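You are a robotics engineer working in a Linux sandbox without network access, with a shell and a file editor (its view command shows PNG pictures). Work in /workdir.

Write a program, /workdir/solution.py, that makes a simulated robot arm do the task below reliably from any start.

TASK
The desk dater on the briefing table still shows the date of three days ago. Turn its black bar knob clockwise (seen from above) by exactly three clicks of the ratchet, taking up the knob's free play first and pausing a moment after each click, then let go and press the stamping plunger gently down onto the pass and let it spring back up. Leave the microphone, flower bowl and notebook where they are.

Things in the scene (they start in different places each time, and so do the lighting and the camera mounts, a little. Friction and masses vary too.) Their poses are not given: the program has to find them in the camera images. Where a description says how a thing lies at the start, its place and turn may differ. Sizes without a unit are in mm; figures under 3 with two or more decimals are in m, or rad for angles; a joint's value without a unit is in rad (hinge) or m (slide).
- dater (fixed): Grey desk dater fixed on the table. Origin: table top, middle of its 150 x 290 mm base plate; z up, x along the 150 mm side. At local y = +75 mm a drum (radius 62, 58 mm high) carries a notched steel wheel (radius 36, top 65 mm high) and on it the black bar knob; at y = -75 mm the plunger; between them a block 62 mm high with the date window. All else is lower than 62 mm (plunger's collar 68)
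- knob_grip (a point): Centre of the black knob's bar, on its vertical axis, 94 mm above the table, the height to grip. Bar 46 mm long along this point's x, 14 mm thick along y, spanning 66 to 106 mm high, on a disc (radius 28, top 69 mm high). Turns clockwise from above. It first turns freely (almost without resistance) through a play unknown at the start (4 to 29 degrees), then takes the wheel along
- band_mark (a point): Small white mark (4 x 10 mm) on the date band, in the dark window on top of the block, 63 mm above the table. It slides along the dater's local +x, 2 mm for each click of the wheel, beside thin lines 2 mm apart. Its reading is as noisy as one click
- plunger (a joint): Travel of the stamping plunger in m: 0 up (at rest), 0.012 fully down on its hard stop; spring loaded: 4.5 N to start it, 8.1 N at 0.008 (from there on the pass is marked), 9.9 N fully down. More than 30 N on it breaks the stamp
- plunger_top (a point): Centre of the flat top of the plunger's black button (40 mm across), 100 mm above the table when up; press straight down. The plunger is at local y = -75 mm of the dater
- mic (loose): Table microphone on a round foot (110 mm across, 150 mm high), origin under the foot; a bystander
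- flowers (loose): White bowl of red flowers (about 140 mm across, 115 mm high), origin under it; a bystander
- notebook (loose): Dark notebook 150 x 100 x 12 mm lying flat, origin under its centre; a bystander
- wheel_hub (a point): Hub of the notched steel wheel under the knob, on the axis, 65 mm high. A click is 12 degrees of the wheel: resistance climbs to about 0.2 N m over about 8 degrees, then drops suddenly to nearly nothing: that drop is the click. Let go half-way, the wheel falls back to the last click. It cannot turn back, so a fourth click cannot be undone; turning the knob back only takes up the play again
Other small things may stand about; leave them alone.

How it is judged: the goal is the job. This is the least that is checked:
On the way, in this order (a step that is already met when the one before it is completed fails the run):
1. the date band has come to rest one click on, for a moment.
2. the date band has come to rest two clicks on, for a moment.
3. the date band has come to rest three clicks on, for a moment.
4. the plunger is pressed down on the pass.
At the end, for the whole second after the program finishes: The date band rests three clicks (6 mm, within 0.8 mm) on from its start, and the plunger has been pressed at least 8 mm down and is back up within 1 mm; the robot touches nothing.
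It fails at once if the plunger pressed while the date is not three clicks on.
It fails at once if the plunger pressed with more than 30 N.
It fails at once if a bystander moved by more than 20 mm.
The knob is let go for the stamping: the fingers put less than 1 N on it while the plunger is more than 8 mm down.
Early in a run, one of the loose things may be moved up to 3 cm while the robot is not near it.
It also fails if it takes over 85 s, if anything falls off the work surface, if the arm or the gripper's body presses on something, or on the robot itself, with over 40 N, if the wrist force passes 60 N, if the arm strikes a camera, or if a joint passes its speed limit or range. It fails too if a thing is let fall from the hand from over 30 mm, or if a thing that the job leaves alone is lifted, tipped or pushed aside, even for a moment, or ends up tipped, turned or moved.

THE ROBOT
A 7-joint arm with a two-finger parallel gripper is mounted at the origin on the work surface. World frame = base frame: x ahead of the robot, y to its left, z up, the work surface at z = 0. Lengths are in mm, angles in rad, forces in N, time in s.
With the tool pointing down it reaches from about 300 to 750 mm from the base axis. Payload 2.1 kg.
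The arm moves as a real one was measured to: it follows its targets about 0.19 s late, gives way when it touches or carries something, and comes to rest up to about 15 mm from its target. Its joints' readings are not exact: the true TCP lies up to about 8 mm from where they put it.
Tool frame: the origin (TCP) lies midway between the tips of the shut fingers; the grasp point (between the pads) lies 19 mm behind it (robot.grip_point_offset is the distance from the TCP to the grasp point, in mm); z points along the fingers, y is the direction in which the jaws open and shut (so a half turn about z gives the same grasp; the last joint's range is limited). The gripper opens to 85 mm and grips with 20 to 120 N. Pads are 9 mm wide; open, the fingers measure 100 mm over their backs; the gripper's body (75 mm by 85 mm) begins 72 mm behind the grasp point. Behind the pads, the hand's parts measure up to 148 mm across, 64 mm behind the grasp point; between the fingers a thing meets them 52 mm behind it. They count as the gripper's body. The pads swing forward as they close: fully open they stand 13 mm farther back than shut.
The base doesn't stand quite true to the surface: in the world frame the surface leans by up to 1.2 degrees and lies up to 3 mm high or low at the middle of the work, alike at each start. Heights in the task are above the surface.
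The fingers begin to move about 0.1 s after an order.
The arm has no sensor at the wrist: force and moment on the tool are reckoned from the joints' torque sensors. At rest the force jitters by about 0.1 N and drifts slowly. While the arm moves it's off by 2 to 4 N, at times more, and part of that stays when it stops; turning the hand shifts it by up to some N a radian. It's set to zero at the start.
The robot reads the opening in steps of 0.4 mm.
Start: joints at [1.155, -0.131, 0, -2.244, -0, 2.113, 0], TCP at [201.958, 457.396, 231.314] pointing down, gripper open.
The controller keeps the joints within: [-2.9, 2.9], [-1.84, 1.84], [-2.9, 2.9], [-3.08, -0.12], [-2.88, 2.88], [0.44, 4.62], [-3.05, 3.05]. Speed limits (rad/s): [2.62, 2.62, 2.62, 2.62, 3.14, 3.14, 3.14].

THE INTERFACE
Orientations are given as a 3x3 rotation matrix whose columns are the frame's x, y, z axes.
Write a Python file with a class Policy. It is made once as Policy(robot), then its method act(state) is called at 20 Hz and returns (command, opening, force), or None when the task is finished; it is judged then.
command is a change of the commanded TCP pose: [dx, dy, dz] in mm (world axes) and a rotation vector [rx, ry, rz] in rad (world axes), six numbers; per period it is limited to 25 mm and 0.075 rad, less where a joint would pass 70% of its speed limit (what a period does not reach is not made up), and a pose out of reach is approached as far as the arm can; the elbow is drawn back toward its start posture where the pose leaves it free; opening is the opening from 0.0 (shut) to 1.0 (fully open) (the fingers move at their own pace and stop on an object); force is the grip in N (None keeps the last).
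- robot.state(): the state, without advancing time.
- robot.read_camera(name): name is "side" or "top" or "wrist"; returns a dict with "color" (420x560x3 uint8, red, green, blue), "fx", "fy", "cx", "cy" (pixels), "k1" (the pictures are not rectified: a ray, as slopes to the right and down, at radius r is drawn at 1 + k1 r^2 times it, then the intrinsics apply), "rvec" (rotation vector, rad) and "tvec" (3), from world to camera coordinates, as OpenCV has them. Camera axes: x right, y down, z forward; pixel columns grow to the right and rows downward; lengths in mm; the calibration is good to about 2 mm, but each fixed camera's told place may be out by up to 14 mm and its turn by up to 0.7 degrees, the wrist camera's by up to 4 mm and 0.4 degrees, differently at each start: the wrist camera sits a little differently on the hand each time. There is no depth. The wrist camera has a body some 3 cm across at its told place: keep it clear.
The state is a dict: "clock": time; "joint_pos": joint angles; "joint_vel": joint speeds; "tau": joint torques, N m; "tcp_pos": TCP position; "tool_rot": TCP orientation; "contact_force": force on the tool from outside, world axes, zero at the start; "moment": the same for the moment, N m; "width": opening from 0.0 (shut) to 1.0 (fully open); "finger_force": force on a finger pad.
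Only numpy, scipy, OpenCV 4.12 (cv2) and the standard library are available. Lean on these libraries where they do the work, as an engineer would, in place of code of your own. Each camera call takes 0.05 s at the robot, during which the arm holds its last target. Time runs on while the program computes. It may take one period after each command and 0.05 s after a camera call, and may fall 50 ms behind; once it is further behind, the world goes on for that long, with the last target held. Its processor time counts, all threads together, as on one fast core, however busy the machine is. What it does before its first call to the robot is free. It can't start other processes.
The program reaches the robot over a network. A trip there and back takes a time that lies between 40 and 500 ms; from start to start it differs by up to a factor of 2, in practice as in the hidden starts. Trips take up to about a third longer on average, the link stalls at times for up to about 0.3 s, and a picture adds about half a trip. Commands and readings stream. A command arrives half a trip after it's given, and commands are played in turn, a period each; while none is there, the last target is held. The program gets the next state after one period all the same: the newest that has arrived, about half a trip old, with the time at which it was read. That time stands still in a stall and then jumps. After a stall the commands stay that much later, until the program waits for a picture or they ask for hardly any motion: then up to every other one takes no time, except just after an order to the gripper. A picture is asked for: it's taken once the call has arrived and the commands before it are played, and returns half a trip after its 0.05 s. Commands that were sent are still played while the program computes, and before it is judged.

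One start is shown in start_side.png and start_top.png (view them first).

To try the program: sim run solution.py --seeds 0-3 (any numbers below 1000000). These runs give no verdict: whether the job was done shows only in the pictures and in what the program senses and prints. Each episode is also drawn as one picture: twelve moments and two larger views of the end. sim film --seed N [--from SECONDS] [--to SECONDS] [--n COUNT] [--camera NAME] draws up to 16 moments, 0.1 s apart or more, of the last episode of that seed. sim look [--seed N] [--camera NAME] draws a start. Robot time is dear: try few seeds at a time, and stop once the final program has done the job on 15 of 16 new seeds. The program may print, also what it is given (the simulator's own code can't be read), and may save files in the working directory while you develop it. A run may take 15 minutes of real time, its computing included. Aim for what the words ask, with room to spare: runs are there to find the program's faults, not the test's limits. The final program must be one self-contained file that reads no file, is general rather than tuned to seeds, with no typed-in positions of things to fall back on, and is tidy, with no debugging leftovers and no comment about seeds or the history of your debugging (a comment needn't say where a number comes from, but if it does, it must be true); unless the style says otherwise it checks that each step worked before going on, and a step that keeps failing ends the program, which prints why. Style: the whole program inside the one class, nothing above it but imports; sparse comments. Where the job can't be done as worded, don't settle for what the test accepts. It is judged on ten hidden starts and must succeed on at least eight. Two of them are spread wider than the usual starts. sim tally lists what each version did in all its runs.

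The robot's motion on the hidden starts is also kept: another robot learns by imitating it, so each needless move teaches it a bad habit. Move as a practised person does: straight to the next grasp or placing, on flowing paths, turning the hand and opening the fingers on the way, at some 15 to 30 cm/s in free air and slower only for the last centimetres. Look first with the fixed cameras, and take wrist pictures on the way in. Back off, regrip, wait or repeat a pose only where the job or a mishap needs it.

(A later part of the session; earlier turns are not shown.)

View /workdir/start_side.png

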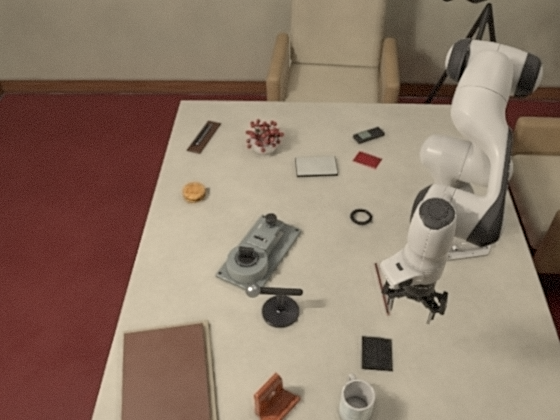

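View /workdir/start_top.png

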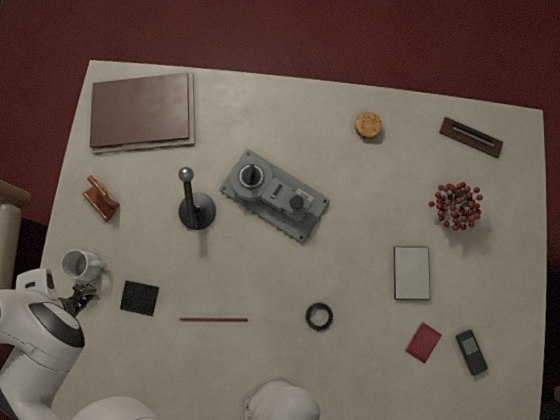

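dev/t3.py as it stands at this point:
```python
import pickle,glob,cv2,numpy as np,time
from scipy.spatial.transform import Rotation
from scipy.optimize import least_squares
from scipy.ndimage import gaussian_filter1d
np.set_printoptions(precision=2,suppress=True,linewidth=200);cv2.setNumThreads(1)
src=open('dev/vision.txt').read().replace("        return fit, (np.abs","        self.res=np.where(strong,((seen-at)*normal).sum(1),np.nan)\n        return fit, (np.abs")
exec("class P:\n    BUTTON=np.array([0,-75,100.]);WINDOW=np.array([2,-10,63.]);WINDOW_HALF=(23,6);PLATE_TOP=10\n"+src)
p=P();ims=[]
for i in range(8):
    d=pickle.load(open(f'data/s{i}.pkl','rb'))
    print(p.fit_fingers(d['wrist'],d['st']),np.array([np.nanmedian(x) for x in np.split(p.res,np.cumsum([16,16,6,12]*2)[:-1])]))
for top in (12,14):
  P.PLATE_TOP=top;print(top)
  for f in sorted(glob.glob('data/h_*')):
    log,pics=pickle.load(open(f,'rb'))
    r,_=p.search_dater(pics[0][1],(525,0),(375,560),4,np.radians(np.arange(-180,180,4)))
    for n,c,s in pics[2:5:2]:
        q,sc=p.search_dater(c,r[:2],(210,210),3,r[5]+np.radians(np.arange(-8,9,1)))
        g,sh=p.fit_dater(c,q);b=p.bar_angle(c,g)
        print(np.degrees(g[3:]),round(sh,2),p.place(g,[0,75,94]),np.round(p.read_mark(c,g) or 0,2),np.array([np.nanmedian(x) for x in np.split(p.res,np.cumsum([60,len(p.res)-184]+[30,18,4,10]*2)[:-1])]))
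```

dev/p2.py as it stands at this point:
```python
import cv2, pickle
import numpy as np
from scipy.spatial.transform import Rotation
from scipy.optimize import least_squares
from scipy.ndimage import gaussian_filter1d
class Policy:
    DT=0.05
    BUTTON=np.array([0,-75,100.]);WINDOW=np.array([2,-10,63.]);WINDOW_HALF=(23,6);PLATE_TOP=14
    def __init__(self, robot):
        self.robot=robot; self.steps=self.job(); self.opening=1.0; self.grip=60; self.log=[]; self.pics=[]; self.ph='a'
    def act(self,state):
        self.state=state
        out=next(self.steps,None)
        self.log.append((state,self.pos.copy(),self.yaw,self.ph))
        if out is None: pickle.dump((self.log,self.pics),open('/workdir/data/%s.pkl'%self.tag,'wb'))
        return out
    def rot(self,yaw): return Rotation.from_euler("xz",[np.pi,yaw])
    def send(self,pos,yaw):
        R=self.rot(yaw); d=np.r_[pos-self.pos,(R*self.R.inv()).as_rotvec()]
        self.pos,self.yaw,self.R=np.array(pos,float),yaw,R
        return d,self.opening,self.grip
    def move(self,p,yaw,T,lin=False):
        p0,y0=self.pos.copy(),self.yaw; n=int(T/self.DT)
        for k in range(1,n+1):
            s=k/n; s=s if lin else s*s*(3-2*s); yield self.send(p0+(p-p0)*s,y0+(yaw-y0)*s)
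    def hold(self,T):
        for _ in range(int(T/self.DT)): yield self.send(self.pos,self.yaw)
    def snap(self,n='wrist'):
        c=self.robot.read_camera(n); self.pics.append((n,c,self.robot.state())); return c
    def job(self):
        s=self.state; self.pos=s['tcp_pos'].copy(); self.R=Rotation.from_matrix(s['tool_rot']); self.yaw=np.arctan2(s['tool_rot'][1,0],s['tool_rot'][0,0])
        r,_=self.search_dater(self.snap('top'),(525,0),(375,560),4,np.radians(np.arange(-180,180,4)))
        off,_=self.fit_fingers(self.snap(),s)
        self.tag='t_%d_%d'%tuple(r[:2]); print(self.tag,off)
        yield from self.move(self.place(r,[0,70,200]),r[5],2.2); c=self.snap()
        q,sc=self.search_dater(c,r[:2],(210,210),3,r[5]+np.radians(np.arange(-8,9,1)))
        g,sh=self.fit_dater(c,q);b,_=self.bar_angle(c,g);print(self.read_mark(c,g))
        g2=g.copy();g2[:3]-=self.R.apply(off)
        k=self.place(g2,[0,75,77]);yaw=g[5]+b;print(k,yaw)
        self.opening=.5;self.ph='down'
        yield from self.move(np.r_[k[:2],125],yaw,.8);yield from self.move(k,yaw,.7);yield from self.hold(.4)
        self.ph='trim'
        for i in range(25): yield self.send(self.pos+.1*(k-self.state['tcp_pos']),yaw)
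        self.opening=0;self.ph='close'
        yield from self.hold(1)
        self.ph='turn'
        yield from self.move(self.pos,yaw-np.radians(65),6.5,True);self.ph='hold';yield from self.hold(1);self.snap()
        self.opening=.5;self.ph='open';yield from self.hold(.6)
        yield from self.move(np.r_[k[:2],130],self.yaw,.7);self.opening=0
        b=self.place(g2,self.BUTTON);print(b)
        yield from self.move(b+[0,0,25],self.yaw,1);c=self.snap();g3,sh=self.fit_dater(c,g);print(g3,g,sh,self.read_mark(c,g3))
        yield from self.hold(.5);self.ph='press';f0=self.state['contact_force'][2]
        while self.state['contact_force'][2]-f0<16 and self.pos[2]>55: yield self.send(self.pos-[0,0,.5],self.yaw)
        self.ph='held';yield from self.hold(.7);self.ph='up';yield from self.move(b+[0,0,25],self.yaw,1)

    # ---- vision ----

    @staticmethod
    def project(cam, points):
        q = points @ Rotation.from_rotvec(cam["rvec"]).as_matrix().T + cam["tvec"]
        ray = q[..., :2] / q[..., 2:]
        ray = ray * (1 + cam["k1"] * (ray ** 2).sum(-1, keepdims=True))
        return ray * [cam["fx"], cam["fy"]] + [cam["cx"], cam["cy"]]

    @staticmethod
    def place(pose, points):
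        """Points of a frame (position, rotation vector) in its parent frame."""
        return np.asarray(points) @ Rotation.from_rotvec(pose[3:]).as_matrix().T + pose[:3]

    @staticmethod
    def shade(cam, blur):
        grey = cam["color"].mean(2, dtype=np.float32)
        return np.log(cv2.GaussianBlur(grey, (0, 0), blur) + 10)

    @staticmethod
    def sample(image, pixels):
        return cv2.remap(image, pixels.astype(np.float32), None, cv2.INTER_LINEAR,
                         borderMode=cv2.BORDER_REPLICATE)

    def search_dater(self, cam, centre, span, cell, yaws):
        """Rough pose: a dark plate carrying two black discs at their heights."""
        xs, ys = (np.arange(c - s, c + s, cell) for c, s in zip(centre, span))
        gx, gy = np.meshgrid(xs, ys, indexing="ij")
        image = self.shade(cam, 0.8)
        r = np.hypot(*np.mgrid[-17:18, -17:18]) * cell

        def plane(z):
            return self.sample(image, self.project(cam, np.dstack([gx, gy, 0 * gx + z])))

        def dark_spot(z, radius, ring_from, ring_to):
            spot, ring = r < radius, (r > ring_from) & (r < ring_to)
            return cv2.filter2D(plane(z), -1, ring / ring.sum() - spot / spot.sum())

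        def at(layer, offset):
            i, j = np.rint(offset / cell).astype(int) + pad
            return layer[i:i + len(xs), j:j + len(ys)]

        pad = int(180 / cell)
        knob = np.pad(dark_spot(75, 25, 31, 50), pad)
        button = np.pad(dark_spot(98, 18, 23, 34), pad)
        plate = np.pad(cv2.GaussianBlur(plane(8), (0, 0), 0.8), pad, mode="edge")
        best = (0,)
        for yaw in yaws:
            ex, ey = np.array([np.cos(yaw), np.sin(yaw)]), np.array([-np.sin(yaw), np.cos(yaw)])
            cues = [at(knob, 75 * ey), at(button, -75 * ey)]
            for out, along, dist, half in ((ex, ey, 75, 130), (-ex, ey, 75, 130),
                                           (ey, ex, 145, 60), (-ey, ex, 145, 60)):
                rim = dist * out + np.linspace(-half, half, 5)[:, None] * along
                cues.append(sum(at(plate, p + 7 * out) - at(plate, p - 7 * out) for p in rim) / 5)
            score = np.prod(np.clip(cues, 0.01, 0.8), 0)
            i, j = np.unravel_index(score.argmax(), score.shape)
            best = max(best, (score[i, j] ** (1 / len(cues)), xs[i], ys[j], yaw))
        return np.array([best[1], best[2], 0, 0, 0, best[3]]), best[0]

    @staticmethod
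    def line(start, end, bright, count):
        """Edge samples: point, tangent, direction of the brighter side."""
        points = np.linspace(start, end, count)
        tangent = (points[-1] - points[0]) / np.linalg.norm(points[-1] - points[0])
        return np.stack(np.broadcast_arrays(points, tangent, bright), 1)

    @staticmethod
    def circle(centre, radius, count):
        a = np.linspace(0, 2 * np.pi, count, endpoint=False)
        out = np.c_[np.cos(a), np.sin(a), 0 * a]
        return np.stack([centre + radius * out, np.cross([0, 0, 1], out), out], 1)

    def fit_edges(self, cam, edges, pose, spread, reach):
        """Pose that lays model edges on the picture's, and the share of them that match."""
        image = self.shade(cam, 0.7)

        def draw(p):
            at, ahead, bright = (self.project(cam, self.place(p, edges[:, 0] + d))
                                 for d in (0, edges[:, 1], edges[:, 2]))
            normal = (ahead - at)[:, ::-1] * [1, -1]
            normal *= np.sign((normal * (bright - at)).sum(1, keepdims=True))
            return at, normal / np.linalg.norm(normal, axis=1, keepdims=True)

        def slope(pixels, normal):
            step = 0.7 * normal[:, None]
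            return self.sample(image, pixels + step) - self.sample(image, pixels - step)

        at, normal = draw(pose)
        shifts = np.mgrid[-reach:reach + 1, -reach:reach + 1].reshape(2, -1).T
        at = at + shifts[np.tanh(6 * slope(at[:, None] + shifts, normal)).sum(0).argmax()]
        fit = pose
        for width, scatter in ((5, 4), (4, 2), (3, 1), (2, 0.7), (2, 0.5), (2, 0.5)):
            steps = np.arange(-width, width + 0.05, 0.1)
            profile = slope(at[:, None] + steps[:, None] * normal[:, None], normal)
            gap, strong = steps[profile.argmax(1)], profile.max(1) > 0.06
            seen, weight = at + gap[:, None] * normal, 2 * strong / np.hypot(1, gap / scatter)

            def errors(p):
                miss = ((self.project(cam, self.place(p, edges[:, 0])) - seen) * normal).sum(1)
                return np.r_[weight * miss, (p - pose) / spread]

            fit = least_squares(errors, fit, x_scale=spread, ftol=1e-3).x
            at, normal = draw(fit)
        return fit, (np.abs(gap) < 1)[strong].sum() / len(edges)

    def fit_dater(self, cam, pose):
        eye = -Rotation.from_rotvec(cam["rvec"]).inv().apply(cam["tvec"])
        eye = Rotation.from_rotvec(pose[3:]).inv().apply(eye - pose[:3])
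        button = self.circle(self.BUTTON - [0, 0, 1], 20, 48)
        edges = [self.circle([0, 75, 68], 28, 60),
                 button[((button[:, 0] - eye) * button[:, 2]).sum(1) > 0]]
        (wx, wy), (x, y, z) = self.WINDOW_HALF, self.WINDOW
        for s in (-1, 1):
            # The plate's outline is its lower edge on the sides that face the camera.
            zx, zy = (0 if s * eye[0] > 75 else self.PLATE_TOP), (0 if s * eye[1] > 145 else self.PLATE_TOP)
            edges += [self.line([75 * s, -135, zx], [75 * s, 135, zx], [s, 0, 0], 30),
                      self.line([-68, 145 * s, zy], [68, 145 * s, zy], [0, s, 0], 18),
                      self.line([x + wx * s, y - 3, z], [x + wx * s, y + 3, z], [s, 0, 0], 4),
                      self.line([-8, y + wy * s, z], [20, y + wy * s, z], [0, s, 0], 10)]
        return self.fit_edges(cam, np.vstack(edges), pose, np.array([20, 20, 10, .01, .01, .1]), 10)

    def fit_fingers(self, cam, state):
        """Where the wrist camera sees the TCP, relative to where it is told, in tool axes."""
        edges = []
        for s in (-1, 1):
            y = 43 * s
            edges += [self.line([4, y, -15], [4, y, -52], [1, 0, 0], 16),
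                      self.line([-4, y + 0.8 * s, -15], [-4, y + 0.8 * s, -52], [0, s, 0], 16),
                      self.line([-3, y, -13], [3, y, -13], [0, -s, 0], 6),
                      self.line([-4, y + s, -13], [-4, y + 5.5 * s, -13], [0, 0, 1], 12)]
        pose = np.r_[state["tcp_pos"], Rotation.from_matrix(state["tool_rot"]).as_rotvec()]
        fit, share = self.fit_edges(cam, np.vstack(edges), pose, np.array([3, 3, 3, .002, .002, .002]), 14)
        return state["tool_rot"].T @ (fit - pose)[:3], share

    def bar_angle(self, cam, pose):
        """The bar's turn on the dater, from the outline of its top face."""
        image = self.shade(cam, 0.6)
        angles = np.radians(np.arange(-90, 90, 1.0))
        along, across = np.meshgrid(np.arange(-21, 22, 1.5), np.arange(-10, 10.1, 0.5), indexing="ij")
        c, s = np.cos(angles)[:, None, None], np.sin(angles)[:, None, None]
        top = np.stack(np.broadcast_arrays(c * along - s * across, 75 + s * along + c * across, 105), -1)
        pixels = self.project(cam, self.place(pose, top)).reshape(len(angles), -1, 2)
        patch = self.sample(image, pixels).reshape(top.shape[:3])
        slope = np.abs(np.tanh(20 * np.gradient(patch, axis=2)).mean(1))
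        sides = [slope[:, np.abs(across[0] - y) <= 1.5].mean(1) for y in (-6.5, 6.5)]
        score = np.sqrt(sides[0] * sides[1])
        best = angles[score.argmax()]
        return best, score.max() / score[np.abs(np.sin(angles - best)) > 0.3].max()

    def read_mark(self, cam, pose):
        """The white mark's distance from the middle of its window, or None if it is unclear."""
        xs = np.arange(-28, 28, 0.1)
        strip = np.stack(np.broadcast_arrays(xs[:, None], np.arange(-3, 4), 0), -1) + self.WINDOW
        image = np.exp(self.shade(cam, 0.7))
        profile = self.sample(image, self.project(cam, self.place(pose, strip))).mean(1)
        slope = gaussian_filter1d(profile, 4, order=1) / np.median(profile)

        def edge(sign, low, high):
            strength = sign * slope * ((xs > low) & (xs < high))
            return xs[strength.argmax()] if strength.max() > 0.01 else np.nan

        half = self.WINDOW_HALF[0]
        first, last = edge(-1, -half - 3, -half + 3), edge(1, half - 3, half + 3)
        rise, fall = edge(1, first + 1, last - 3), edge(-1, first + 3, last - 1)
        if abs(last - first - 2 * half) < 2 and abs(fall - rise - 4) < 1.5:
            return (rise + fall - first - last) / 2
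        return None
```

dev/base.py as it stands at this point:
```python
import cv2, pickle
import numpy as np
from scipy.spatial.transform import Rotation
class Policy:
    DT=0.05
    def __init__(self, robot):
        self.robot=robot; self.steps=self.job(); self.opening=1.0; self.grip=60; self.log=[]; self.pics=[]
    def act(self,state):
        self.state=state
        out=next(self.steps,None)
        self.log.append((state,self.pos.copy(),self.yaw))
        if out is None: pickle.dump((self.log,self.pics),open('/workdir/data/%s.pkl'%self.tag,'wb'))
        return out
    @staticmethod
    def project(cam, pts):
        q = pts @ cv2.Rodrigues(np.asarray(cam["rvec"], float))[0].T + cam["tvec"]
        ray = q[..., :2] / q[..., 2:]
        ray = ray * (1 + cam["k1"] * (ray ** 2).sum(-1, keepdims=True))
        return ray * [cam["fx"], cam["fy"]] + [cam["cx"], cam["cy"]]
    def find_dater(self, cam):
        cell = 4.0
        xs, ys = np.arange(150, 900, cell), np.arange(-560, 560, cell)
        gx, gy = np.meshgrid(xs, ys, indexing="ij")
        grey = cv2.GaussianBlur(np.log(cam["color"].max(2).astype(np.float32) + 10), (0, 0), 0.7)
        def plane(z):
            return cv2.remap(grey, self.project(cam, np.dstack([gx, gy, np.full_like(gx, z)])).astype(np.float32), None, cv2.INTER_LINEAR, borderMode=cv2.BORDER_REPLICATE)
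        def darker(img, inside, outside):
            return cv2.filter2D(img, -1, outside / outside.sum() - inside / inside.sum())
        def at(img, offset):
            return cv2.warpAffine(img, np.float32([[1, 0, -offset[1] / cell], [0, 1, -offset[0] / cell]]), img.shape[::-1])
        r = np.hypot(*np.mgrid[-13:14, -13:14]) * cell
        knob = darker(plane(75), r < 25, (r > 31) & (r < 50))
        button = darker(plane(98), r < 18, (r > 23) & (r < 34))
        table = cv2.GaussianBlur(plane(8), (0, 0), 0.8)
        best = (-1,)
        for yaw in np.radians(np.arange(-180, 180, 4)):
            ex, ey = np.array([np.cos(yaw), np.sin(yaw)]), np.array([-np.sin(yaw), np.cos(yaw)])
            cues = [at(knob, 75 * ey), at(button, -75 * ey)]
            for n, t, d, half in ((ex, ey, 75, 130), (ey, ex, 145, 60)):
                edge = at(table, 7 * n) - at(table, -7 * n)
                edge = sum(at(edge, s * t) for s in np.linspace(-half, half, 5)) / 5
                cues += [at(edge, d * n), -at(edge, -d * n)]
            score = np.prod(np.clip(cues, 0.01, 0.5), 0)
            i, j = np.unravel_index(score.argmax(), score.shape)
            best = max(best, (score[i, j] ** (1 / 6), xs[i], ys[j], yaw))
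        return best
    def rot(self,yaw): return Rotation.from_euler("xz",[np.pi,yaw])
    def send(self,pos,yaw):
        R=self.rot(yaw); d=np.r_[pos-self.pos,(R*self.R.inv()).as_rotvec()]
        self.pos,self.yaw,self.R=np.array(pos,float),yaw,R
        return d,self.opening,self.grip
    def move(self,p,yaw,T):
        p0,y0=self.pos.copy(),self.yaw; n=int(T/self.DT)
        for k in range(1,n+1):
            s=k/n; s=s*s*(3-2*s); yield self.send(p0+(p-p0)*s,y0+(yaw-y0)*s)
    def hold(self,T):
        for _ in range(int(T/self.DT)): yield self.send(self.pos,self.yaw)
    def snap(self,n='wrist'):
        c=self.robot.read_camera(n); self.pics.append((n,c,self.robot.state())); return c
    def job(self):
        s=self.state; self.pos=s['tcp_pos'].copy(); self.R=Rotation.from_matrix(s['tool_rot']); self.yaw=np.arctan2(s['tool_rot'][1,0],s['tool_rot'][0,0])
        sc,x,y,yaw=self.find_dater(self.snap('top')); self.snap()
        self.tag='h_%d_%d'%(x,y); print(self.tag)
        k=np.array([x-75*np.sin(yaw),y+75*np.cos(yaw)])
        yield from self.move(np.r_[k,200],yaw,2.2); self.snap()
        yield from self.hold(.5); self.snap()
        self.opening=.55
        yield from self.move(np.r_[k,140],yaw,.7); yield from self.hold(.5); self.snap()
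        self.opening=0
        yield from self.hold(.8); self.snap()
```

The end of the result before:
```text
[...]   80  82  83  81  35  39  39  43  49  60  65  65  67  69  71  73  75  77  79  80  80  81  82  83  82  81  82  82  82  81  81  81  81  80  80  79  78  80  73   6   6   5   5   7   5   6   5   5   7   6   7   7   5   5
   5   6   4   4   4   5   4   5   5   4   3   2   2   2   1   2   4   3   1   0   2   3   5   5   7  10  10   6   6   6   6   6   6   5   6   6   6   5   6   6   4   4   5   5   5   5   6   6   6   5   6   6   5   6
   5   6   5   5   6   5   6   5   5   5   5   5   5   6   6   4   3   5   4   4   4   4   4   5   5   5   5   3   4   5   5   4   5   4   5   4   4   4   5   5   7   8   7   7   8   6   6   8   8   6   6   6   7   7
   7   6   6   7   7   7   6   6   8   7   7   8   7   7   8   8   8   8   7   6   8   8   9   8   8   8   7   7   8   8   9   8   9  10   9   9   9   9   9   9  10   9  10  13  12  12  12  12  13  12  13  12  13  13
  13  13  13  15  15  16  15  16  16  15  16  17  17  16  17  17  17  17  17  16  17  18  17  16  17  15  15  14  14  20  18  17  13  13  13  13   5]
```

```bash
cd /workdir; cat > dev/head.txt <<'E'
from collections import deque

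import cv2
import numpy as np
from scipy.ndimage import gaussian_filter1d
from scipy.optimize import least_squares
from scipy.spatial.transform import Rotation


class Policy:
    """Turns the dater's knob three clicks by feel, checks the date by sight, then stamps."""

    DT = 0.05
    CLICKS = 3
    MARK_STEP = 2.0  # mm of date band per click
    CLICK_DROP = 0.14  # N m
    GRIP_FORCE = 60
    STROKE = 85

    # In the dater's frame, mm.
    KNOB = np.array([0, 75, 95.0])
    BUTTON = np.array([0, -75, 100.0])
    WINDOW = np.array([2, -10, 63.0])
    WINDOW_HALF = (23, 6)
    PLATE_TOP = 14

    def __init__(self, robot):
        self.robot = robot
        self.state = robot.state()
        self.pos = np.array(self.state["tcp_pos"], float)
        self.rot = Rotation.from_matrix(self.state["tool_rot"])
        self.yaw = self.rot.as_euler("xyz")[2]
        self.opening = 1.0
        self.mount_error = np.zeros(3)
        self.wrenches = []
        self.lever = self.dater = self.bar_yaw = self.start_mark = None
        self.steps = self.job()

    def act(self, state):
        self.state = state
        self.wrenches.append(np.r_[state["contact_force"] @ state["tool_rot"], state["moment"][2]])
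        try:
            return next(self.steps, None)
        except RuntimeError as reason:
            print("Stopped:", reason)
            return None

    # ---- the job: generators that yield one command per period ----

    def job(self):
        self.find_dater()
        self.calibrate_wrist()
        yield from self.inspect_dater()
        self.learn_lever()
        done = 0
        for attempt in range(4):
            yield from self.grip_knob()
            # Only the first grip has the knob's play ahead of it.
            felt = yield from self.turn_knob(self.CLICKS - done, 12 if attempt else 45)
            yield from self.leave_knob()
            done = yield from self.count_clicks(done + felt)
            if done >= self.CLICKS:
                break
            print(f"The date is only {done} clicks on; gripping again.")
        if done != self.CLICKS:
            raise RuntimeError(f"the date is {done} clicks on, so the pass was not stamped")
        travel = yield from self.stamp()
        print(f"Done: {done} clicks, plunger pressed {travel:.1f} mm and back up.")

    def find_dater(self):
        for name in ("top", "top", "side"):
            self.dater, score = self.search_dater(self.robot.read_camera(name), (525, 0), (400, 600),
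                                                  4, np.radians(np.arange(-180, 180, 4)))
            if score > 0.22:
                return
        raise RuntimeError("the fixed cameras do not show the dater")

    def calibrate_wrist(self):
        error, share = self.fit_fingers(self.robot.read_camera("wrist"), self.state)
        if share > 0.5 and np.linalg.norm(error) < 9:
            self.mount_error = error

    def inspect_dater(self):
        """Flies to above the knob and measures the dater, the bar and the date mark."""
        rough = self.dater
        yaw = self.reachable_yaw(rough[5], rough[5], -85, 130)
        for shift, height in ((22, 205), (0, 235), (35, 190)):
            view = self.place(rough, [0, 45, height]) - self.down(yaw).apply([0, shift, 0])
            yield from self.glide(view, yaw, self.travel_time(view, yaw))
            cam = self.robot.read_camera("wrist")
            for flip in (0, np.pi):
                yaws = rough[5] + flip + np.radians(np.arange(-8, 9))
                pose, _ = self.search_dater(cam, rough[:2], (210, 210), 3, yaws)
                pose, share = self.fit_dater(cam, pose, 10)
                bar, clarity = self.bar_angle(cam, pose)
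                self.start_mark = self.read_mark(cam, pose)
                if share > 0.4 and clarity > 1.3 and self.start_mark is not None:
                    self.dater, self.bar_yaw = pose - self.sight_error(), pose[5] + bar
                    return
        raise RuntimeError("the wrist camera cannot make out the knob and the date mark")

    def learn_lever(self):
        """The moment reading's error follows the force reading's; free flight shows by how much."""
        change = np.diff(self.wrenches, axis=0)
        self.lever = np.linalg.lstsq(change[:, :2], change[:, 3], rcond=None)[0]

    def grip_knob(self):
        goal = self.place(self.dater, self.KNOB) - [0, 0, self.robot.grip_point_offset]
        yaw = self.reachable_yaw(self.bar_yaw, self.yaw, -165 if self.opening == 0 else -100, 160)
        for _ in range(3):
            self.opening = 0.55
            if (yield from self.lower_onto(goal, yaw)):
                self.opening = 0.0
                if (yield from self.wait(1.5, self.holds_bar)):
                    return
            print("Missed the bar; trying again.")
            yield from self.open_fingers()
            yield from self.glide(self.pos + [0, 0, 60], yaw, 0.8)
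        raise RuntimeError("could not grip the knob's bar")

    def holds_bar(self):
        return (9 < self.state["width"] * self.STROKE < 17
                and self.state["finger_force"] > 0.6 * self.GRIP_FORCE)

    def turn_knob(self, clicks, first_within):
        """Returns the number of clicks felt; stops early if one is overdue."""
        sag = self.pos - self.state["tcp_pos"]
        limit = self.hand_yaw() - np.radians(first_within)
        for felt in range(clicks):
            clicked = yield from self.turn_to_click(limit, sag)
            limit = self.hand_yaw() - np.radians(14.5)
            yield from self.wait(1.2)
            if not clicked:
                return felt
        return clicks

    def turn_to_click(self, limit, sag):
        start, clock = self.hand_yaw(), self.state["clock"]
        recent = deque([self.knob_torque()], maxlen=3)
        least, loaded, rate = recent[0], start - limit < np.radians(20), 0.0
        for _ in range(int(15 / self.DT)):
            torque, yaw = self.knob_torque(), self.hand_yaw()
            if max(recent) - torque > self.CLICK_DROP and start - yaw > np.radians(2):
                return True
            if yaw < limit:
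                break
            if self.state["clock"] > clock:
                clock = self.state["clock"]
                recent.append(torque)
            least = min(least, torque)
            loaded = loaded or torque - least > 0.12
            # The command's lead on the hand is what still turns after a click: keep it short.
            lead = np.radians(6 if loaded else 9)
            rate += 0.5 * (max(0, 4 * (lead - (yaw - self.yaw))) - rate)
            # Let the knob's axis guide the hand sideways.
            follow = 0.1 * (self.state["tcp_pos"] + sag - self.pos) * [1, 1, 0]
            yield self.send(self.pos + follow, self.yaw - rate * self.DT)
        return False

    def leave_knob(self):
        """Lets go and moves over the plunger, keeping the date window clear of the fingers."""
        self.bar_yaw = self.hand_yaw()
        yield from self.open_fingers()
        goal = self.place(self.dater, self.BUTTON) + [0, 0, 30]
        ahead = self.rot.apply([1, 0, 0])
        goal += ahead * max(0, (self.place(self.dater, self.WINDOW) - goal) @ ahead - 20)
        for command in self.glide(goal, self.yaw, 1.6, across=(0.5, 1.6), vertical=(0, 0.7)):
            if self.state["tcp_pos"][2] > goal[2] - 15:
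                self.opening = 0.0
            yield command

    def count_clicks(self, felt):
        for _ in range(3):
            cam = self.robot.read_camera("wrist")
            pose, share = self.fit_dater(cam, self.dater + self.sight_error(), 20)
            mark = self.read_mark(cam, pose)
            if share > 0.25 and mark is not None:
                seen = (mark - self.start_mark) / self.MARK_STEP
                if abs(seen - round(seen)) < 0.4:
                    self.dater = pose - self.sight_error()
                    return round(seen)
            yield from self.glide(self.pos + [0, 0, 20], self.yaw, 0.5)
        if felt != self.CLICKS:
            raise RuntimeError("the clicks could be neither felt nor seen")
        print("The date mark is unclear; going by the clicks felt.")
        return felt

    def stamp(self):
        button = self.place(self.dater, self.BUTTON)
        for _ in range(2):
            if not (yield from self.lower_onto(button + [0, 0, 8], self.yaw, settle=False)):
                raise RuntimeError("something is in the way above the plunger")
            top, bottom = yield from self.press(button)
            risen = bottom
            for command in self.glide(np.r_[self.pos[:2], button[2] + 35], self.yaw, 1.8):
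                if self.touching():
                    risen = self.state["tcp_pos"][2]
                yield command
            if not (yield from self.wait(2, lambda: not self.touching())):
                raise RuntimeError("the fingers did not come clear of the plunger")
            if top - bottom > 9.5:
                if risen - bottom < 2:
                    raise RuntimeError("the plunger was not felt to spring back")
                return top - bottom
        raise RuntimeError("the plunger would not go down")

    def press(self, button):
        """Pushes down to the hard stop; returns the heights of first touch and of the stop."""
        idle = np.median([-w[2] for w in self.wrenches[-10:]])
        heights, clock, top = deque(maxlen=5), None, -np.inf
        for _ in range(int(8 / self.DT)):
            tcp, force = self.state["tcp_pos"], self.state["contact_force"][2] - idle
            if self.state["clock"] != clock:
                clock = self.state["clock"]
                heights.append(tcp[2])
            if self.touching():
                top = max(top, tcp[2])
            on_stop = force > 11 and top - tcp[2] > 10 and np.ptp(heights) < 0.3
            if on_stop or force > 18 or tcp[2] < button[2] - 22:
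                break
            step = np.zeros(3) if top > -np.inf else 0.06 * (button - tcp)
            step[2] = -np.clip(3 * (14 - force), 6, 28) * self.DT
            yield self.send(self.pos + step, self.yaw)
        return top, heights[-1]

    # ---- motion and feel ----

    @staticmethod
    def down(yaw):
        return Rotation.from_euler("xz", [np.pi, yaw])

    @staticmethod
    def nearest(angle, to, period):
        return angle + period * np.round((to - angle) / period)

    @staticmethod
    def ease(t, start, end):
        s = np.clip((t - start) / (end - start), 0, 1)
        return s * s * (3 - 2 * s)

    def hand_yaw(self):
        rot = self.state["tool_rot"]
        return self.nearest(np.arctan2(rot[1, 0], rot[0, 0]), self.yaw, 2 * np.pi)

    def knob_torque(self):
        return self.wrenches[-1][3] - self.wrenches[-1][:2] @ self.lever

    def touching(self):
        return self.state["finger_force"] > 0.3

    def reachable_yaw(self, axis, wanted, low, high):
        """Hand yaw along an axis, within low..high degrees of the arm's own direction."""
        knob = self.place(self.dater, self.KNOB)
        arm = np.arctan2(knob[1], knob[0])
        yaws = axis + np.pi * np.arange(-4, 5)
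        yaws = yaws[(yaws - arm > np.radians(low)) & (yaws - arm < np.radians(high))]
        return yaws[np.abs(yaws - wanted).argmin()]

    def travel_time(self, goal, yaw):
        return max(0.6, np.linalg.norm((goal - self.pos)[:2]) / 200, abs(yaw - self.yaw) / 0.85)

    def send(self, pos, yaw):
        rot = self.down(yaw)
        command = np.r_[pos - self.pos, (rot * self.rot.inv()).as_rotvec()]
        self.pos, self.yaw, self.rot = pos, yaw, rot
        return command, self.opening, self.GRIP_FORCE

    def wait(self, seconds, until=lambda: False):
        for _ in range(round(seconds / self.DT)):
            if until():
                return True
            yield self.send(self.pos, self.yaw)
        return until()

    def open_fingers(self):
        self.opening = 0.45
        if not (yield from self.wait(2, lambda: self.state["width"] * self.STROKE > 18)):
            raise RuntimeError("the fingers did not open")

    def glide(self, goal, yaw, duration, across=None, vertical=None, trim_after=np.inf):
        """One smooth move whose level and vertical parts may have their own time spans."""
        across, vertical = across or (0, duration), vertical or (0, duration)
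        way, covered = np.r_[goal - self.pos, yaw - self.yaw], np.zeros(4)
        for t in self.DT * np.arange(1, np.ceil(duration / self.DT) + 1):
            share = np.array([self.ease(t, *span) for span in (across, across, vertical, across)])
            step, covered = way * (share - covered), share
            if t > trim_after:
                step[:2] += 0.07 * (goal - self.state["tcp_pos"])[:2].clip(-10, 10)
            yield self.send(self.pos + step[:3], self.yaw + step[3])

    def lower_onto(self, goal, yaw, settle=True):
        """Lines up while descending; False if the hand meets something or does not arrive."""
        idle, drop = self.state["contact_force"], self.pos[2] - goal[2]
        line_up = self.travel_time(goal, yaw)
        aside = np.linalg.norm((goal - self.pos)[:2])
        begin = max(0, line_up - (0.7 if drop > 90 or aside < 15 else 0.2))
        end = max(line_up, begin + 0.45 + drop / 110)
        for command in self.glide(goal, yaw, end, (0, line_up), (begin, end), line_up + 0.25):
            if np.linalg.norm(self.state["contact_force"] - idle) > 20:
                return False
            yield command
        if not settle:
            return True
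        for t in np.arange(0, 3, self.DT):
            error = goal - self.state["tcp_pos"]
            if self.touching():
                return False
            if np.abs(error).max() < 4:
                return True
            yield self.send(self.pos + 0.06 * error * [1, 1, t > 0.5], yaw)
        return False

E
python3 - <<'E'
v=open('dev/vision.txt').read()
v=v.replace("def fit_dater(self, cam, pose):","def fit_dater(self, cam, pose, reach):").replace("        return self.fit_edges(cam, np.vstack(edges), pose, np.array([20, 20, 10, .01, .01, .1]), 10)","        spread = np.array([20, 20, 10, 0.01, 0.01, 0.1])\n        return self.fit_edges(cam, np.vstack(edges), pose, spread, reach)")
v=v.replace("""            zx, zy = (0 if s * eye[0] > 75 else self.PLATE_TOP), (0 if s * eye[1] > 145 else self.PLATE_TOP)
""","""            zx = 0 if s * eye[0] > 75 else self.PLATE_TOP
            zy = 0 if s * eye[1] > 145 else self.PLATE_TOP
""")
v=v.replace("        edges = []\n","        edges = [self.line([4, -43, -15], [4, -43, -52], [1, 0, 0], 16)]\n").replace("self.line([4, y, -15], [4, y, -52], [1, 0, 0], 16),\n                      ","")
v=v.replace("        fit, share = self.fit_edges(cam, np.vstack(edges), pose, np.array([3, 3, 3, .002, .002, .002]), 14)","        fit, share = self.fit_edges(cam, np.vstack(edges), pose, np.repeat([3, 0.002], 3), 14)")
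v=v.replace("    def search_dater",'''    def sight_error(self):
        """What the wrist camera's mounting error adds to a pose seen from here."""
        return np.r_[self.rot.apply(self.mount_error), 0, 0, 0]

    def search_dater''')
v=v.replace("        return np.array([best[1], best[2], 0, 0, 0, best[3]]), best[0]","        score, x, y, yaw = best\n        return np.array([x, y, 0, 0, 0, self.nearest(yaw, 0, 2 * np.pi)]), score")
open('solution.py','w').write(open('dev/head.txt').read()+v)
E
cat > dev/wrap.txt <<'E'

import pickle
Base=Policy
class Spy:
    def __init__(s,r): s.r=r; s.pics=[]; s.grip_point_offset=r.grip_point_offset
    def state(s): return s.r.state()
    def read_camera(s,n):
        c=s.r.read_camera(n); s.pics.append((n,c,s.r.state())); return c
class Policy(Base):
    def __init__(s,r):
        np.set_printoptions(precision=2,suppress=True,linewidth=200)
        super().__init__(Spy(r)); s.log=[]; s.tag=None; s.notes=[]
    def note(s,*a): s.notes.append(' '.join(str(np.round(x,2)) if not isinstance(x,(str,type(None))) else str(x) for x in a))
    def act(s,st):
        o=super().act(st); s.log.append((st,s.pos.copy(),s.yaw,s.knob_torque() if s.lever is not None else 0))
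        if o is None:
            print(s.tag,'lever',s.lever,'end',st['clock'],' | '.join(s.notes)); pickle.dump((s.log,s.robot.pics),open('/workdir/data/%s.pkl'%s.tag,'wb'))
        return o
    def search_dater(s,*a):
        p,sc=super().search_dater(*a); s.tag=s.tag or 'r_%d_%d_%d'%(p[0],p[1],np.degrees(p[5])); s.note('sc',float(sc)); return p,sc
    def fit_dater(s,*a):
        p,sh=super().fit_dater(*a); s.note('share',sh); return p,sh
    def fit_fingers(s,*a):
        r=super().fit_fingers(*a); s.note('fing',*r); return r
    def bar_angle(s,*a):
        r=super().bar_angle(*a); s.note('bar',np.degrees(r[0]),float(r[1])); return r
    def read_mark(s,*a):
        r=super().read_mark(*a); s.note('mark',r); return r
    def turn_knob(s,*a):
        s.y0=s.hand_yaw(); s.note('\ngrip t',s.state['clock'],'err',s.state['tcp_pos']-s.place(s.dater,s.KNOB)+[0,0,18.7]); return (yield from super().turn_knob(*a))
    def turn_to_click(s,*a):
        n=len(s.log); y=s.hand_yaw(); r=yield from super().turn_to_click(*a); T=[l[3] for l in s.log[n:]]+[s.knob_torque()]
        d=[0,0]+[max(T[max(0,i-3):i])-T[i] for i in range(1,len(T))]
        s.note('from',np.degrees(s.y0-y),'click' if r else 'NONE',np.degrees(s.y0-s.hand_yaw()),d[-1],'noise',max(d[:-1])); return r
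    def press(s,b):
        r=yield from super().press(b); s.note('press',r[0]-b[2],s.state['tcp_pos']-b); return r
E
cat solution.py dev/wrap.txt > dev/run.py; sim run dev/run.py --seeds 2-3;  sim run dev/run.py --seeds 6; python3 dev/plot.py data/r_*
```

View /workdir/pics/o.png

```text
seed 2: ran (23.83 s, 0.23 s of it while the program computed)
  peaks (forces smoothed over 0.04 s; joint_speed as a share of its limit): {'wrist_N': 18.9, 'joint_speed': 0.2}
  printed:
    Done: 3 clicks, plunger pressed 12.3 mm and back up.
    r_633_24_-24 lever [0.08 0.01] end 22.3333 sc 0.42 | fing [ 2.72 -0.32 -0.08] 0.88 | sc 0.45 | share 0.84 | bar 4.0 3.92 | mark -15.9 | 
    grip t 6.23 err [0.19 0.61 1.1 ] | from 0.0 click 20.95 0.49 noise 0.03 | from 24.36 click 33.11 0.52 noise 0.03 | from 36.44 click 45.21 0.43 noise 0.02 | share 0.61 | mark -9.65 | press 3.54 [-1.16  0.77 -8.8 ]
seed 3: ran (22.82 s, 0.22 s of it while the program computed)
  peaks (forces smoothed over 0.04 s; joint_speed as a share of its limit): {'wrist_N': 15.18, 'joint_speed': 0.19}
  printed:
    Done: 3 clicks, plunger pressed 11.8 mm and back up.
    r_461_-108_16 lever [ 0.01 -0.04] end 21.4583 sc 0.42 | fing [-0.57  0.13 -1.74] 0.93 | sc 0.37 | share 0.78 | bar -8.0 3.24 | mark -15.6 | 
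    grip t 5.68 err [-0.35  2.87  2.28] | from 0.0 click 28.72 0.53 noise 0.15 | from 31.39 click 41.01 0.52 noise 0.02 | from 43.65 click 53.13 0.53 noise 0.02 | share 0.55 | mark -9.55 | press 2.09 [-1.79 -0.89 -9.75]
seed 2 drawn, picture: /workdir/pics/film_16_2.png
seed 3 drawn, picture: /workdir/pics/film_16_3.png
2 run
seed 6: ran (23.37 s, 0.21 s of it while the program computed)
  peaks (forces smoothed over 0.04 s; joint_speed as a share of its limit): {'wrist_N': 15.36, 'joint_speed': 0.31}
  printed:
    Done: 3 clicks, plunger pressed 11.8 mm and back up.
    r_477_-36_4 lever [0.13 0.1 ] end 21.85 sc 0.35 | fing [-0.33 -0.95 -3.07] 0.93 | sc 0.45 | share 0.87 | bar -27.0 4.99 | mark -16.0 | 
    grip t 5.68 err [0.29 1.09 2.  ] | from 0.0 click 24.01 0.35 noise 0.57 | from 26.76 click 35.75 0.83 noise 0.04 | from 38.85 click 47.6 0.87 noise 0.05 | share 0.56 | mark -9.9 | press 3.42 [-2.03  0.42 -8.41]
seed 6 drawn, picture: /workdir/pics/film_17_6.png
1 run
```

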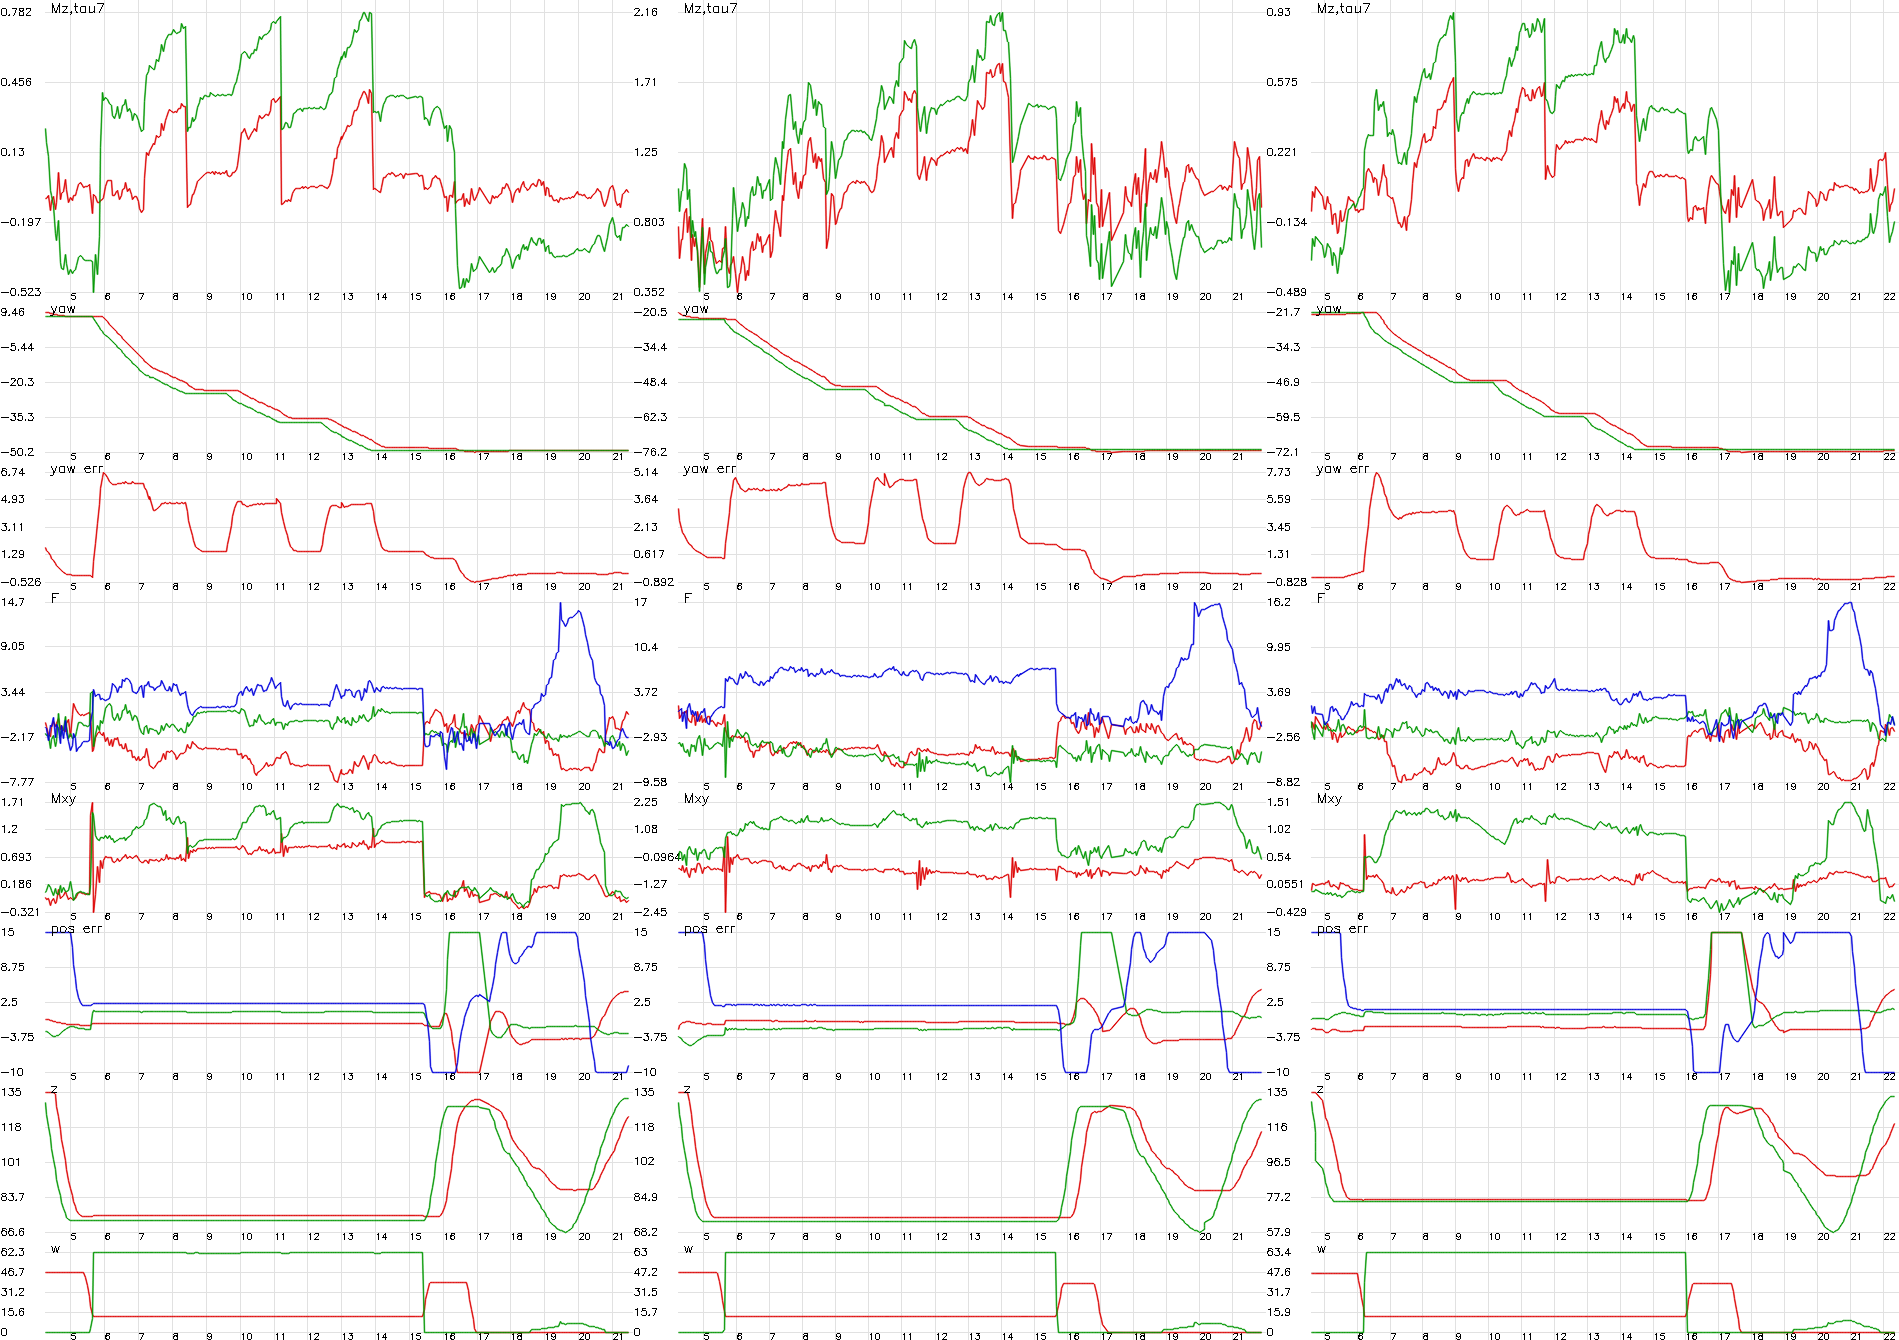

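```bash
cd /workdir; python3 - <<'E'
s=open('solution.py').read()
s=s.replace("""        least, loaded, rate = recent[0], start - limit < np.radians(20), 0.0
""","""        in_play = start - limit > np.radians(20)
        earliest = start - np.radians(6 if in_play else 2.5)
        least, rate = recent[0], 0.0
""").replace("and start - yaw > np.radians(2):","and yaw < earliest:").replace("loaded = loaded or torque - least > 0.12","in_play = in_play and torque - least < 0.12").replace("6 if loaded else 9","9 if in_play else 6")
s=s.replace("            least = min(least, torque)\n","            least = min(least, torque) if start - yaw > np.radians(2) else torque\n")
open('solution.py','w').write(s)
import pickle,numpy as np
log=pickle.load(open('data/r_477_-36_4.pkl','rb'))[0]
print([int(100*l[3]) for l in log if 5.4<l[0]['clock']<16])
E
cat solution.py dev/wrap.txt > dev/run.py; cat dev/run.py - > dev/run2.py <<'E'
    def wait(s,T,*a):
        if T!=1.2: return (yield from super().wait(T,*a))
        for d in (.25,.2,.2):
            yield from super().wait(d)
            c=s.robot.read_camera('wrist'); p,_=Base.fit_dater(s,c,s.dater+s.sight_error(),20); s.read_mark(c,p)
            A=np.radians(np.arange(0,360,.5)); pts=np.c_[37.5*np.cos(A),75+37.5*np.sin(A),A*0+64]
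            v=s.sample(s.shade(c,.6),s.project(c,s.place(p,pts))[None])[0]; w=np.clip(-np.cos(A+p[5]-s.yaw),0,1)
            s.note('teeth',np.degrees(np.angle((w*(v-v.mean())*np.exp(30j*A)).sum()))/30)
E
sim run dev/run2.py --seeds 7
```

View /workdir/pics/film_17_6.png

```text
[6, 6, 5, 7, 38, -37, 65, 8, 35, 24, 38, 31, 33, 33, 34, 35, 36, 36, 37, 36, 39, 38, 38, 37, 36, 34, 35, 34, 33, 33, 32, 32, 29, 29, 29, 30, 28, 28, 28, 33, 39, 41, 48, 48, 49, 49, 47, 51, 47, 48, 49, 48, 47, 47, 54, 58, 49, 55, 50, 55, 51, 48, 54, 53, 54, 51, 18, 0, 2, 5, 12, 7, 10, 10, 13, 13, 15, 14, 13, 14, 14, 14, 14, 13, 15, 15, 14, 15, 14, 13, 13, 13, 13, 12, 13, 16, 18, 22, 25, 30, 26, 26, 26, 26, 29, 31, 28, 33, 32, 34, 34, 37, 37, 38, 37, 36, 37, 35, 38, 37, 39, -43, 11, -32, 0, -20, -1, -11, 0, -4, -1, -2, -1, 0, 0, -2, 0, 0, 0, -1, -1, 0, 0, -2, -1, 0, -1, 0, 0, -1, -1, 0, 2, 3, 11, 8, 11, 11, 14, 13, 14, 17, 15, 18, 17, 17, 18, 20, 21, 22, 21, 20, 23, 20, 23, 21, 18, -62, -7, -42, -16, -33, -22, -22, -21, -21, -21, -21, -17, -16, -16, -18, -14, -16, -15, -16, -17, -14, -15, -16, -15, -16, -15, -15, -17, -25, 2, 5, 4, 6, 6, 6]
seed 7: ran (22.14 s, 0.23 s of it while the program computed)
  peaks (forces smoothed over 0.04 s; joint_speed as a share of its limit): {'wrist_N': 13.77, 'joint_speed': 0.21}
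  printed:
    Done: 3 clicks, plunger pressed 12.1 mm and back up.
    r_589_-32_-48 lever [-0.05 -0.04] end 20.7667 sc 0.4 | fing [-0.23  1.19 -1.39] 0.96 | sc 0.39 | share 0.61 | bar 14.0 2.49 | mark -15.65 | 
    grip t 6.11 err [1.06 0.74 1.95] | from 0.0 click 19.81 0.15 noise 0.03 | mark -13.5 | teeth -1.07 | mark -13.5 | teeth -0.96 | mark -13.6 | teeth -1.39 | from 22.82 click 32.45 0.64 noise 0.02 | mark -11.6 | teeth -2.93 | mark -11.6 | teeth -3.34 | mark -11.6 | teeth -3.22 | from 35.13 click 43.89 0.15 noise 0.01 | mark None | teeth -3.9 | mark None | teeth -4.07 | mark None | teeth -4.26 | share 0.47 | mark -9.55 | press 0.94 [ -0.59   1.39 -11.18]
seed 7 drawn, picture: /workdir/pics/film_18_7.png
1 run
```

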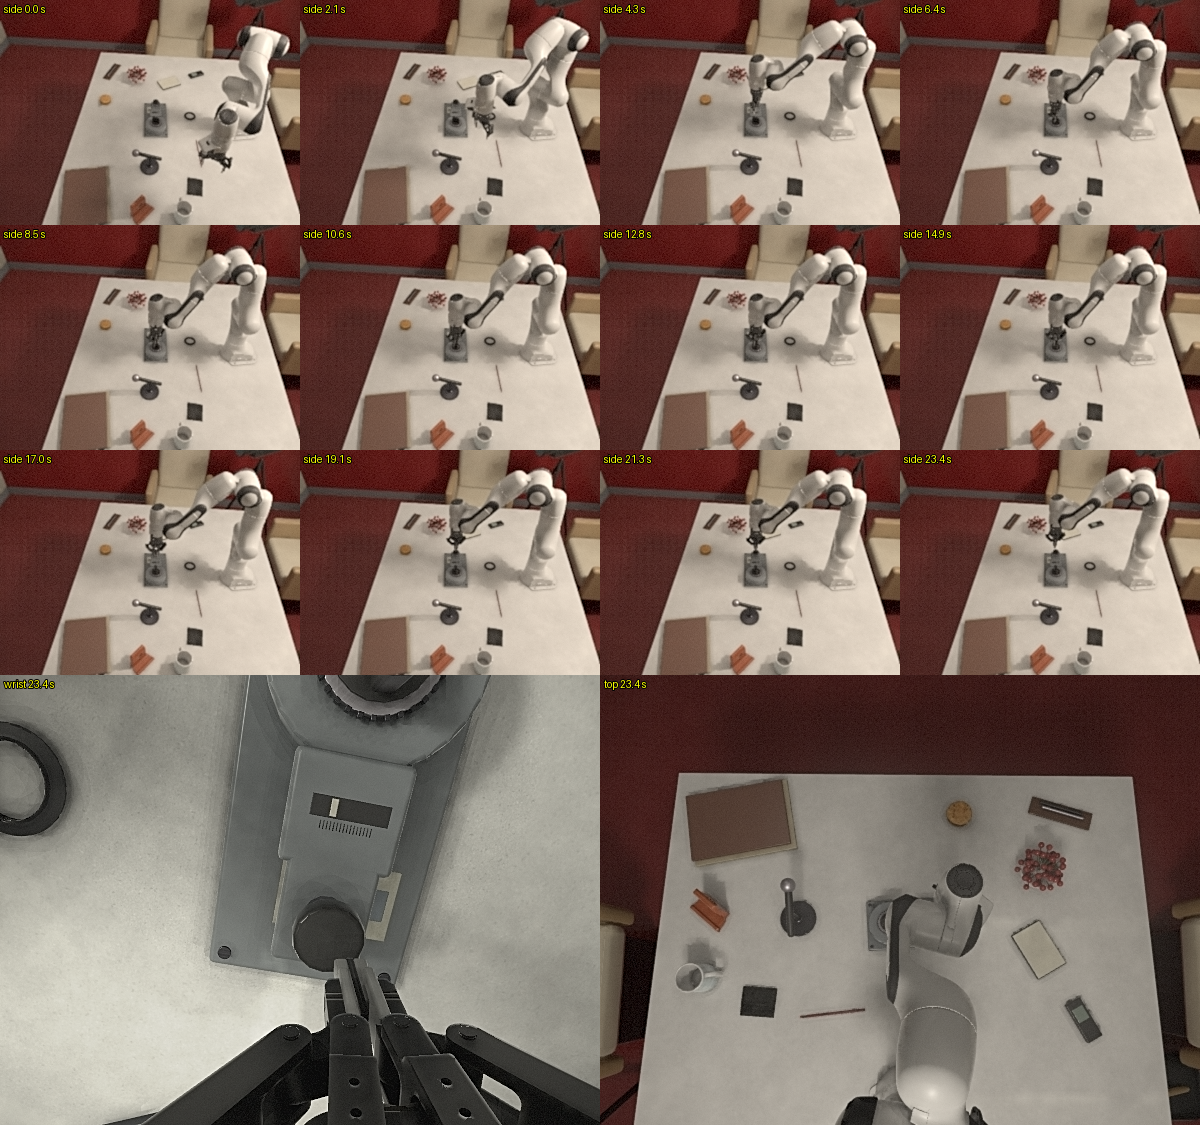

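```bash
cd /workdir; python3 - <<'E'
import pickle,numpy as np
log=pickle.load(open('data/r_589_-32_-48.pkl','rb'))[0]
L=[l for l in log if 6<l[0]['clock']<15]
print([int(100*l[3]) for l in L]);print([int(100*l[0]['moment'][2]) for l in L]);print([int(np.degrees(l[0]['joint_vel'][6])) for l in L])
E
```

```text
[0, 19, 0, 0, 0, 0, -1, -2, -1, 2, 2, 4, 5, 5, 5, 7, 6, 7, 9, 12, 21, 33, 40, 44, 46, 47, 49, 50, 52, 53, 54, 56, 58, 59, 62, 63, 63, 65, 65, 67, 52, 5, 14, 14, 20, 24, 27, 28, 28, 29, 28, 27, 27, 28, 26, 27, 27, 28, 32, 39, 44, 46, 48, 50, 53, 54, 56, 59, 60, 61, 64, 67, 67, 68, 71, 70, 72, 73, 74, 74, 11, 18, 16, 24, 32, 35, 38, 37, 39, 37, 37, 37, 37, 38, 37, 37, 37, 37, 43, 48, 50, 54, 54, 58, 59, 62, 63, 65, 67, 67, 70, 69, 71, 73, 76, 74, 78, 77, 78, 80, 81, 66, 14, 23, 24, 31, 36, 43, 43, 43, 43, 43, 43, 42, 43, 43, 41, 41, 16, 0, 1, 1, 1, 1, 0, 2, 1, 1]
[-15, -11, -9, -8, -5, -7, -5, -4, -5, -12, -12, -9, -13, -10, -4, -10, -14, -10, -8, -18, -2, 7, 9, 18, 27, 26, 30, 32, 36, 40, 36, 35, 39, 40, 43, 45, 48, 48, 43, 47, 23, -16, -11, -15, -15, -13, -11, -10, -11, -11, -11, -11, -11, -11, -11, -10, -10, -9, -8, 1, 7, 13, 18, 26, 22, 21, 22, 24, 24, 25, 32, 38, 38, 41, 43, 39, 44, 43, 41, 43, -9, -4, -8, -3, 4, 3, 7, 8, 11, 9, 9, 9, 9, 9, 8, 9, 8, 8, 15, 14, 19, 16, 21, 26, 24, 22, 26, 25, 30, 31, 40, 45, 49, 50, 51, 52, 52, 49, 49, 51, 47, 27, -12, -11, -15, -6, -2, 4, 3, 3, 4, 5, 5, 3, 3, 4, 2, 2, -17, -25, -25, -25, -25, -29, -29, -30, -24, -28]
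[0, 0, 0, 0, 0, 0, 0, 8, 13, 17, 19, 18, 17, 16, 15, 15, 15, 15, 15, 15, 14, 13, 13, 13, 11, 9, 8, 7, 7, 7, 7, 7, 8, 8, 7, 7, 7, 7, 7, 7, 10, 15, 13, 10, 6, 3, 0, 0, 0, 0, 0, 0, 0, 0, 0, 0, 0, 3, 6, 7, 9, 9, 9, 9, 8, 8, 8, 7, 8, 8, 7, 7, 7, 7, 7, 7, 7, 7, 7, 7, 15, 13, 11, 9, 5, 3, 0, 0, 0, 0, 0, 0, 0, 0, 0, 0, 0, 0, 5, 7, 6, 8, 8, 8, 8, 8, 7, 7, 7, 7, 7, 7, 7, 7, 7, 7, 7, 7, 6, 7, 6, 9, 14, 11, 10, 6, 4, 0, 0, 0, 0, 0, 0, 0, 0, 0, 0, 0, 2, 2, 2, 1, 1, 1, 0, 0, 0, 0]
```

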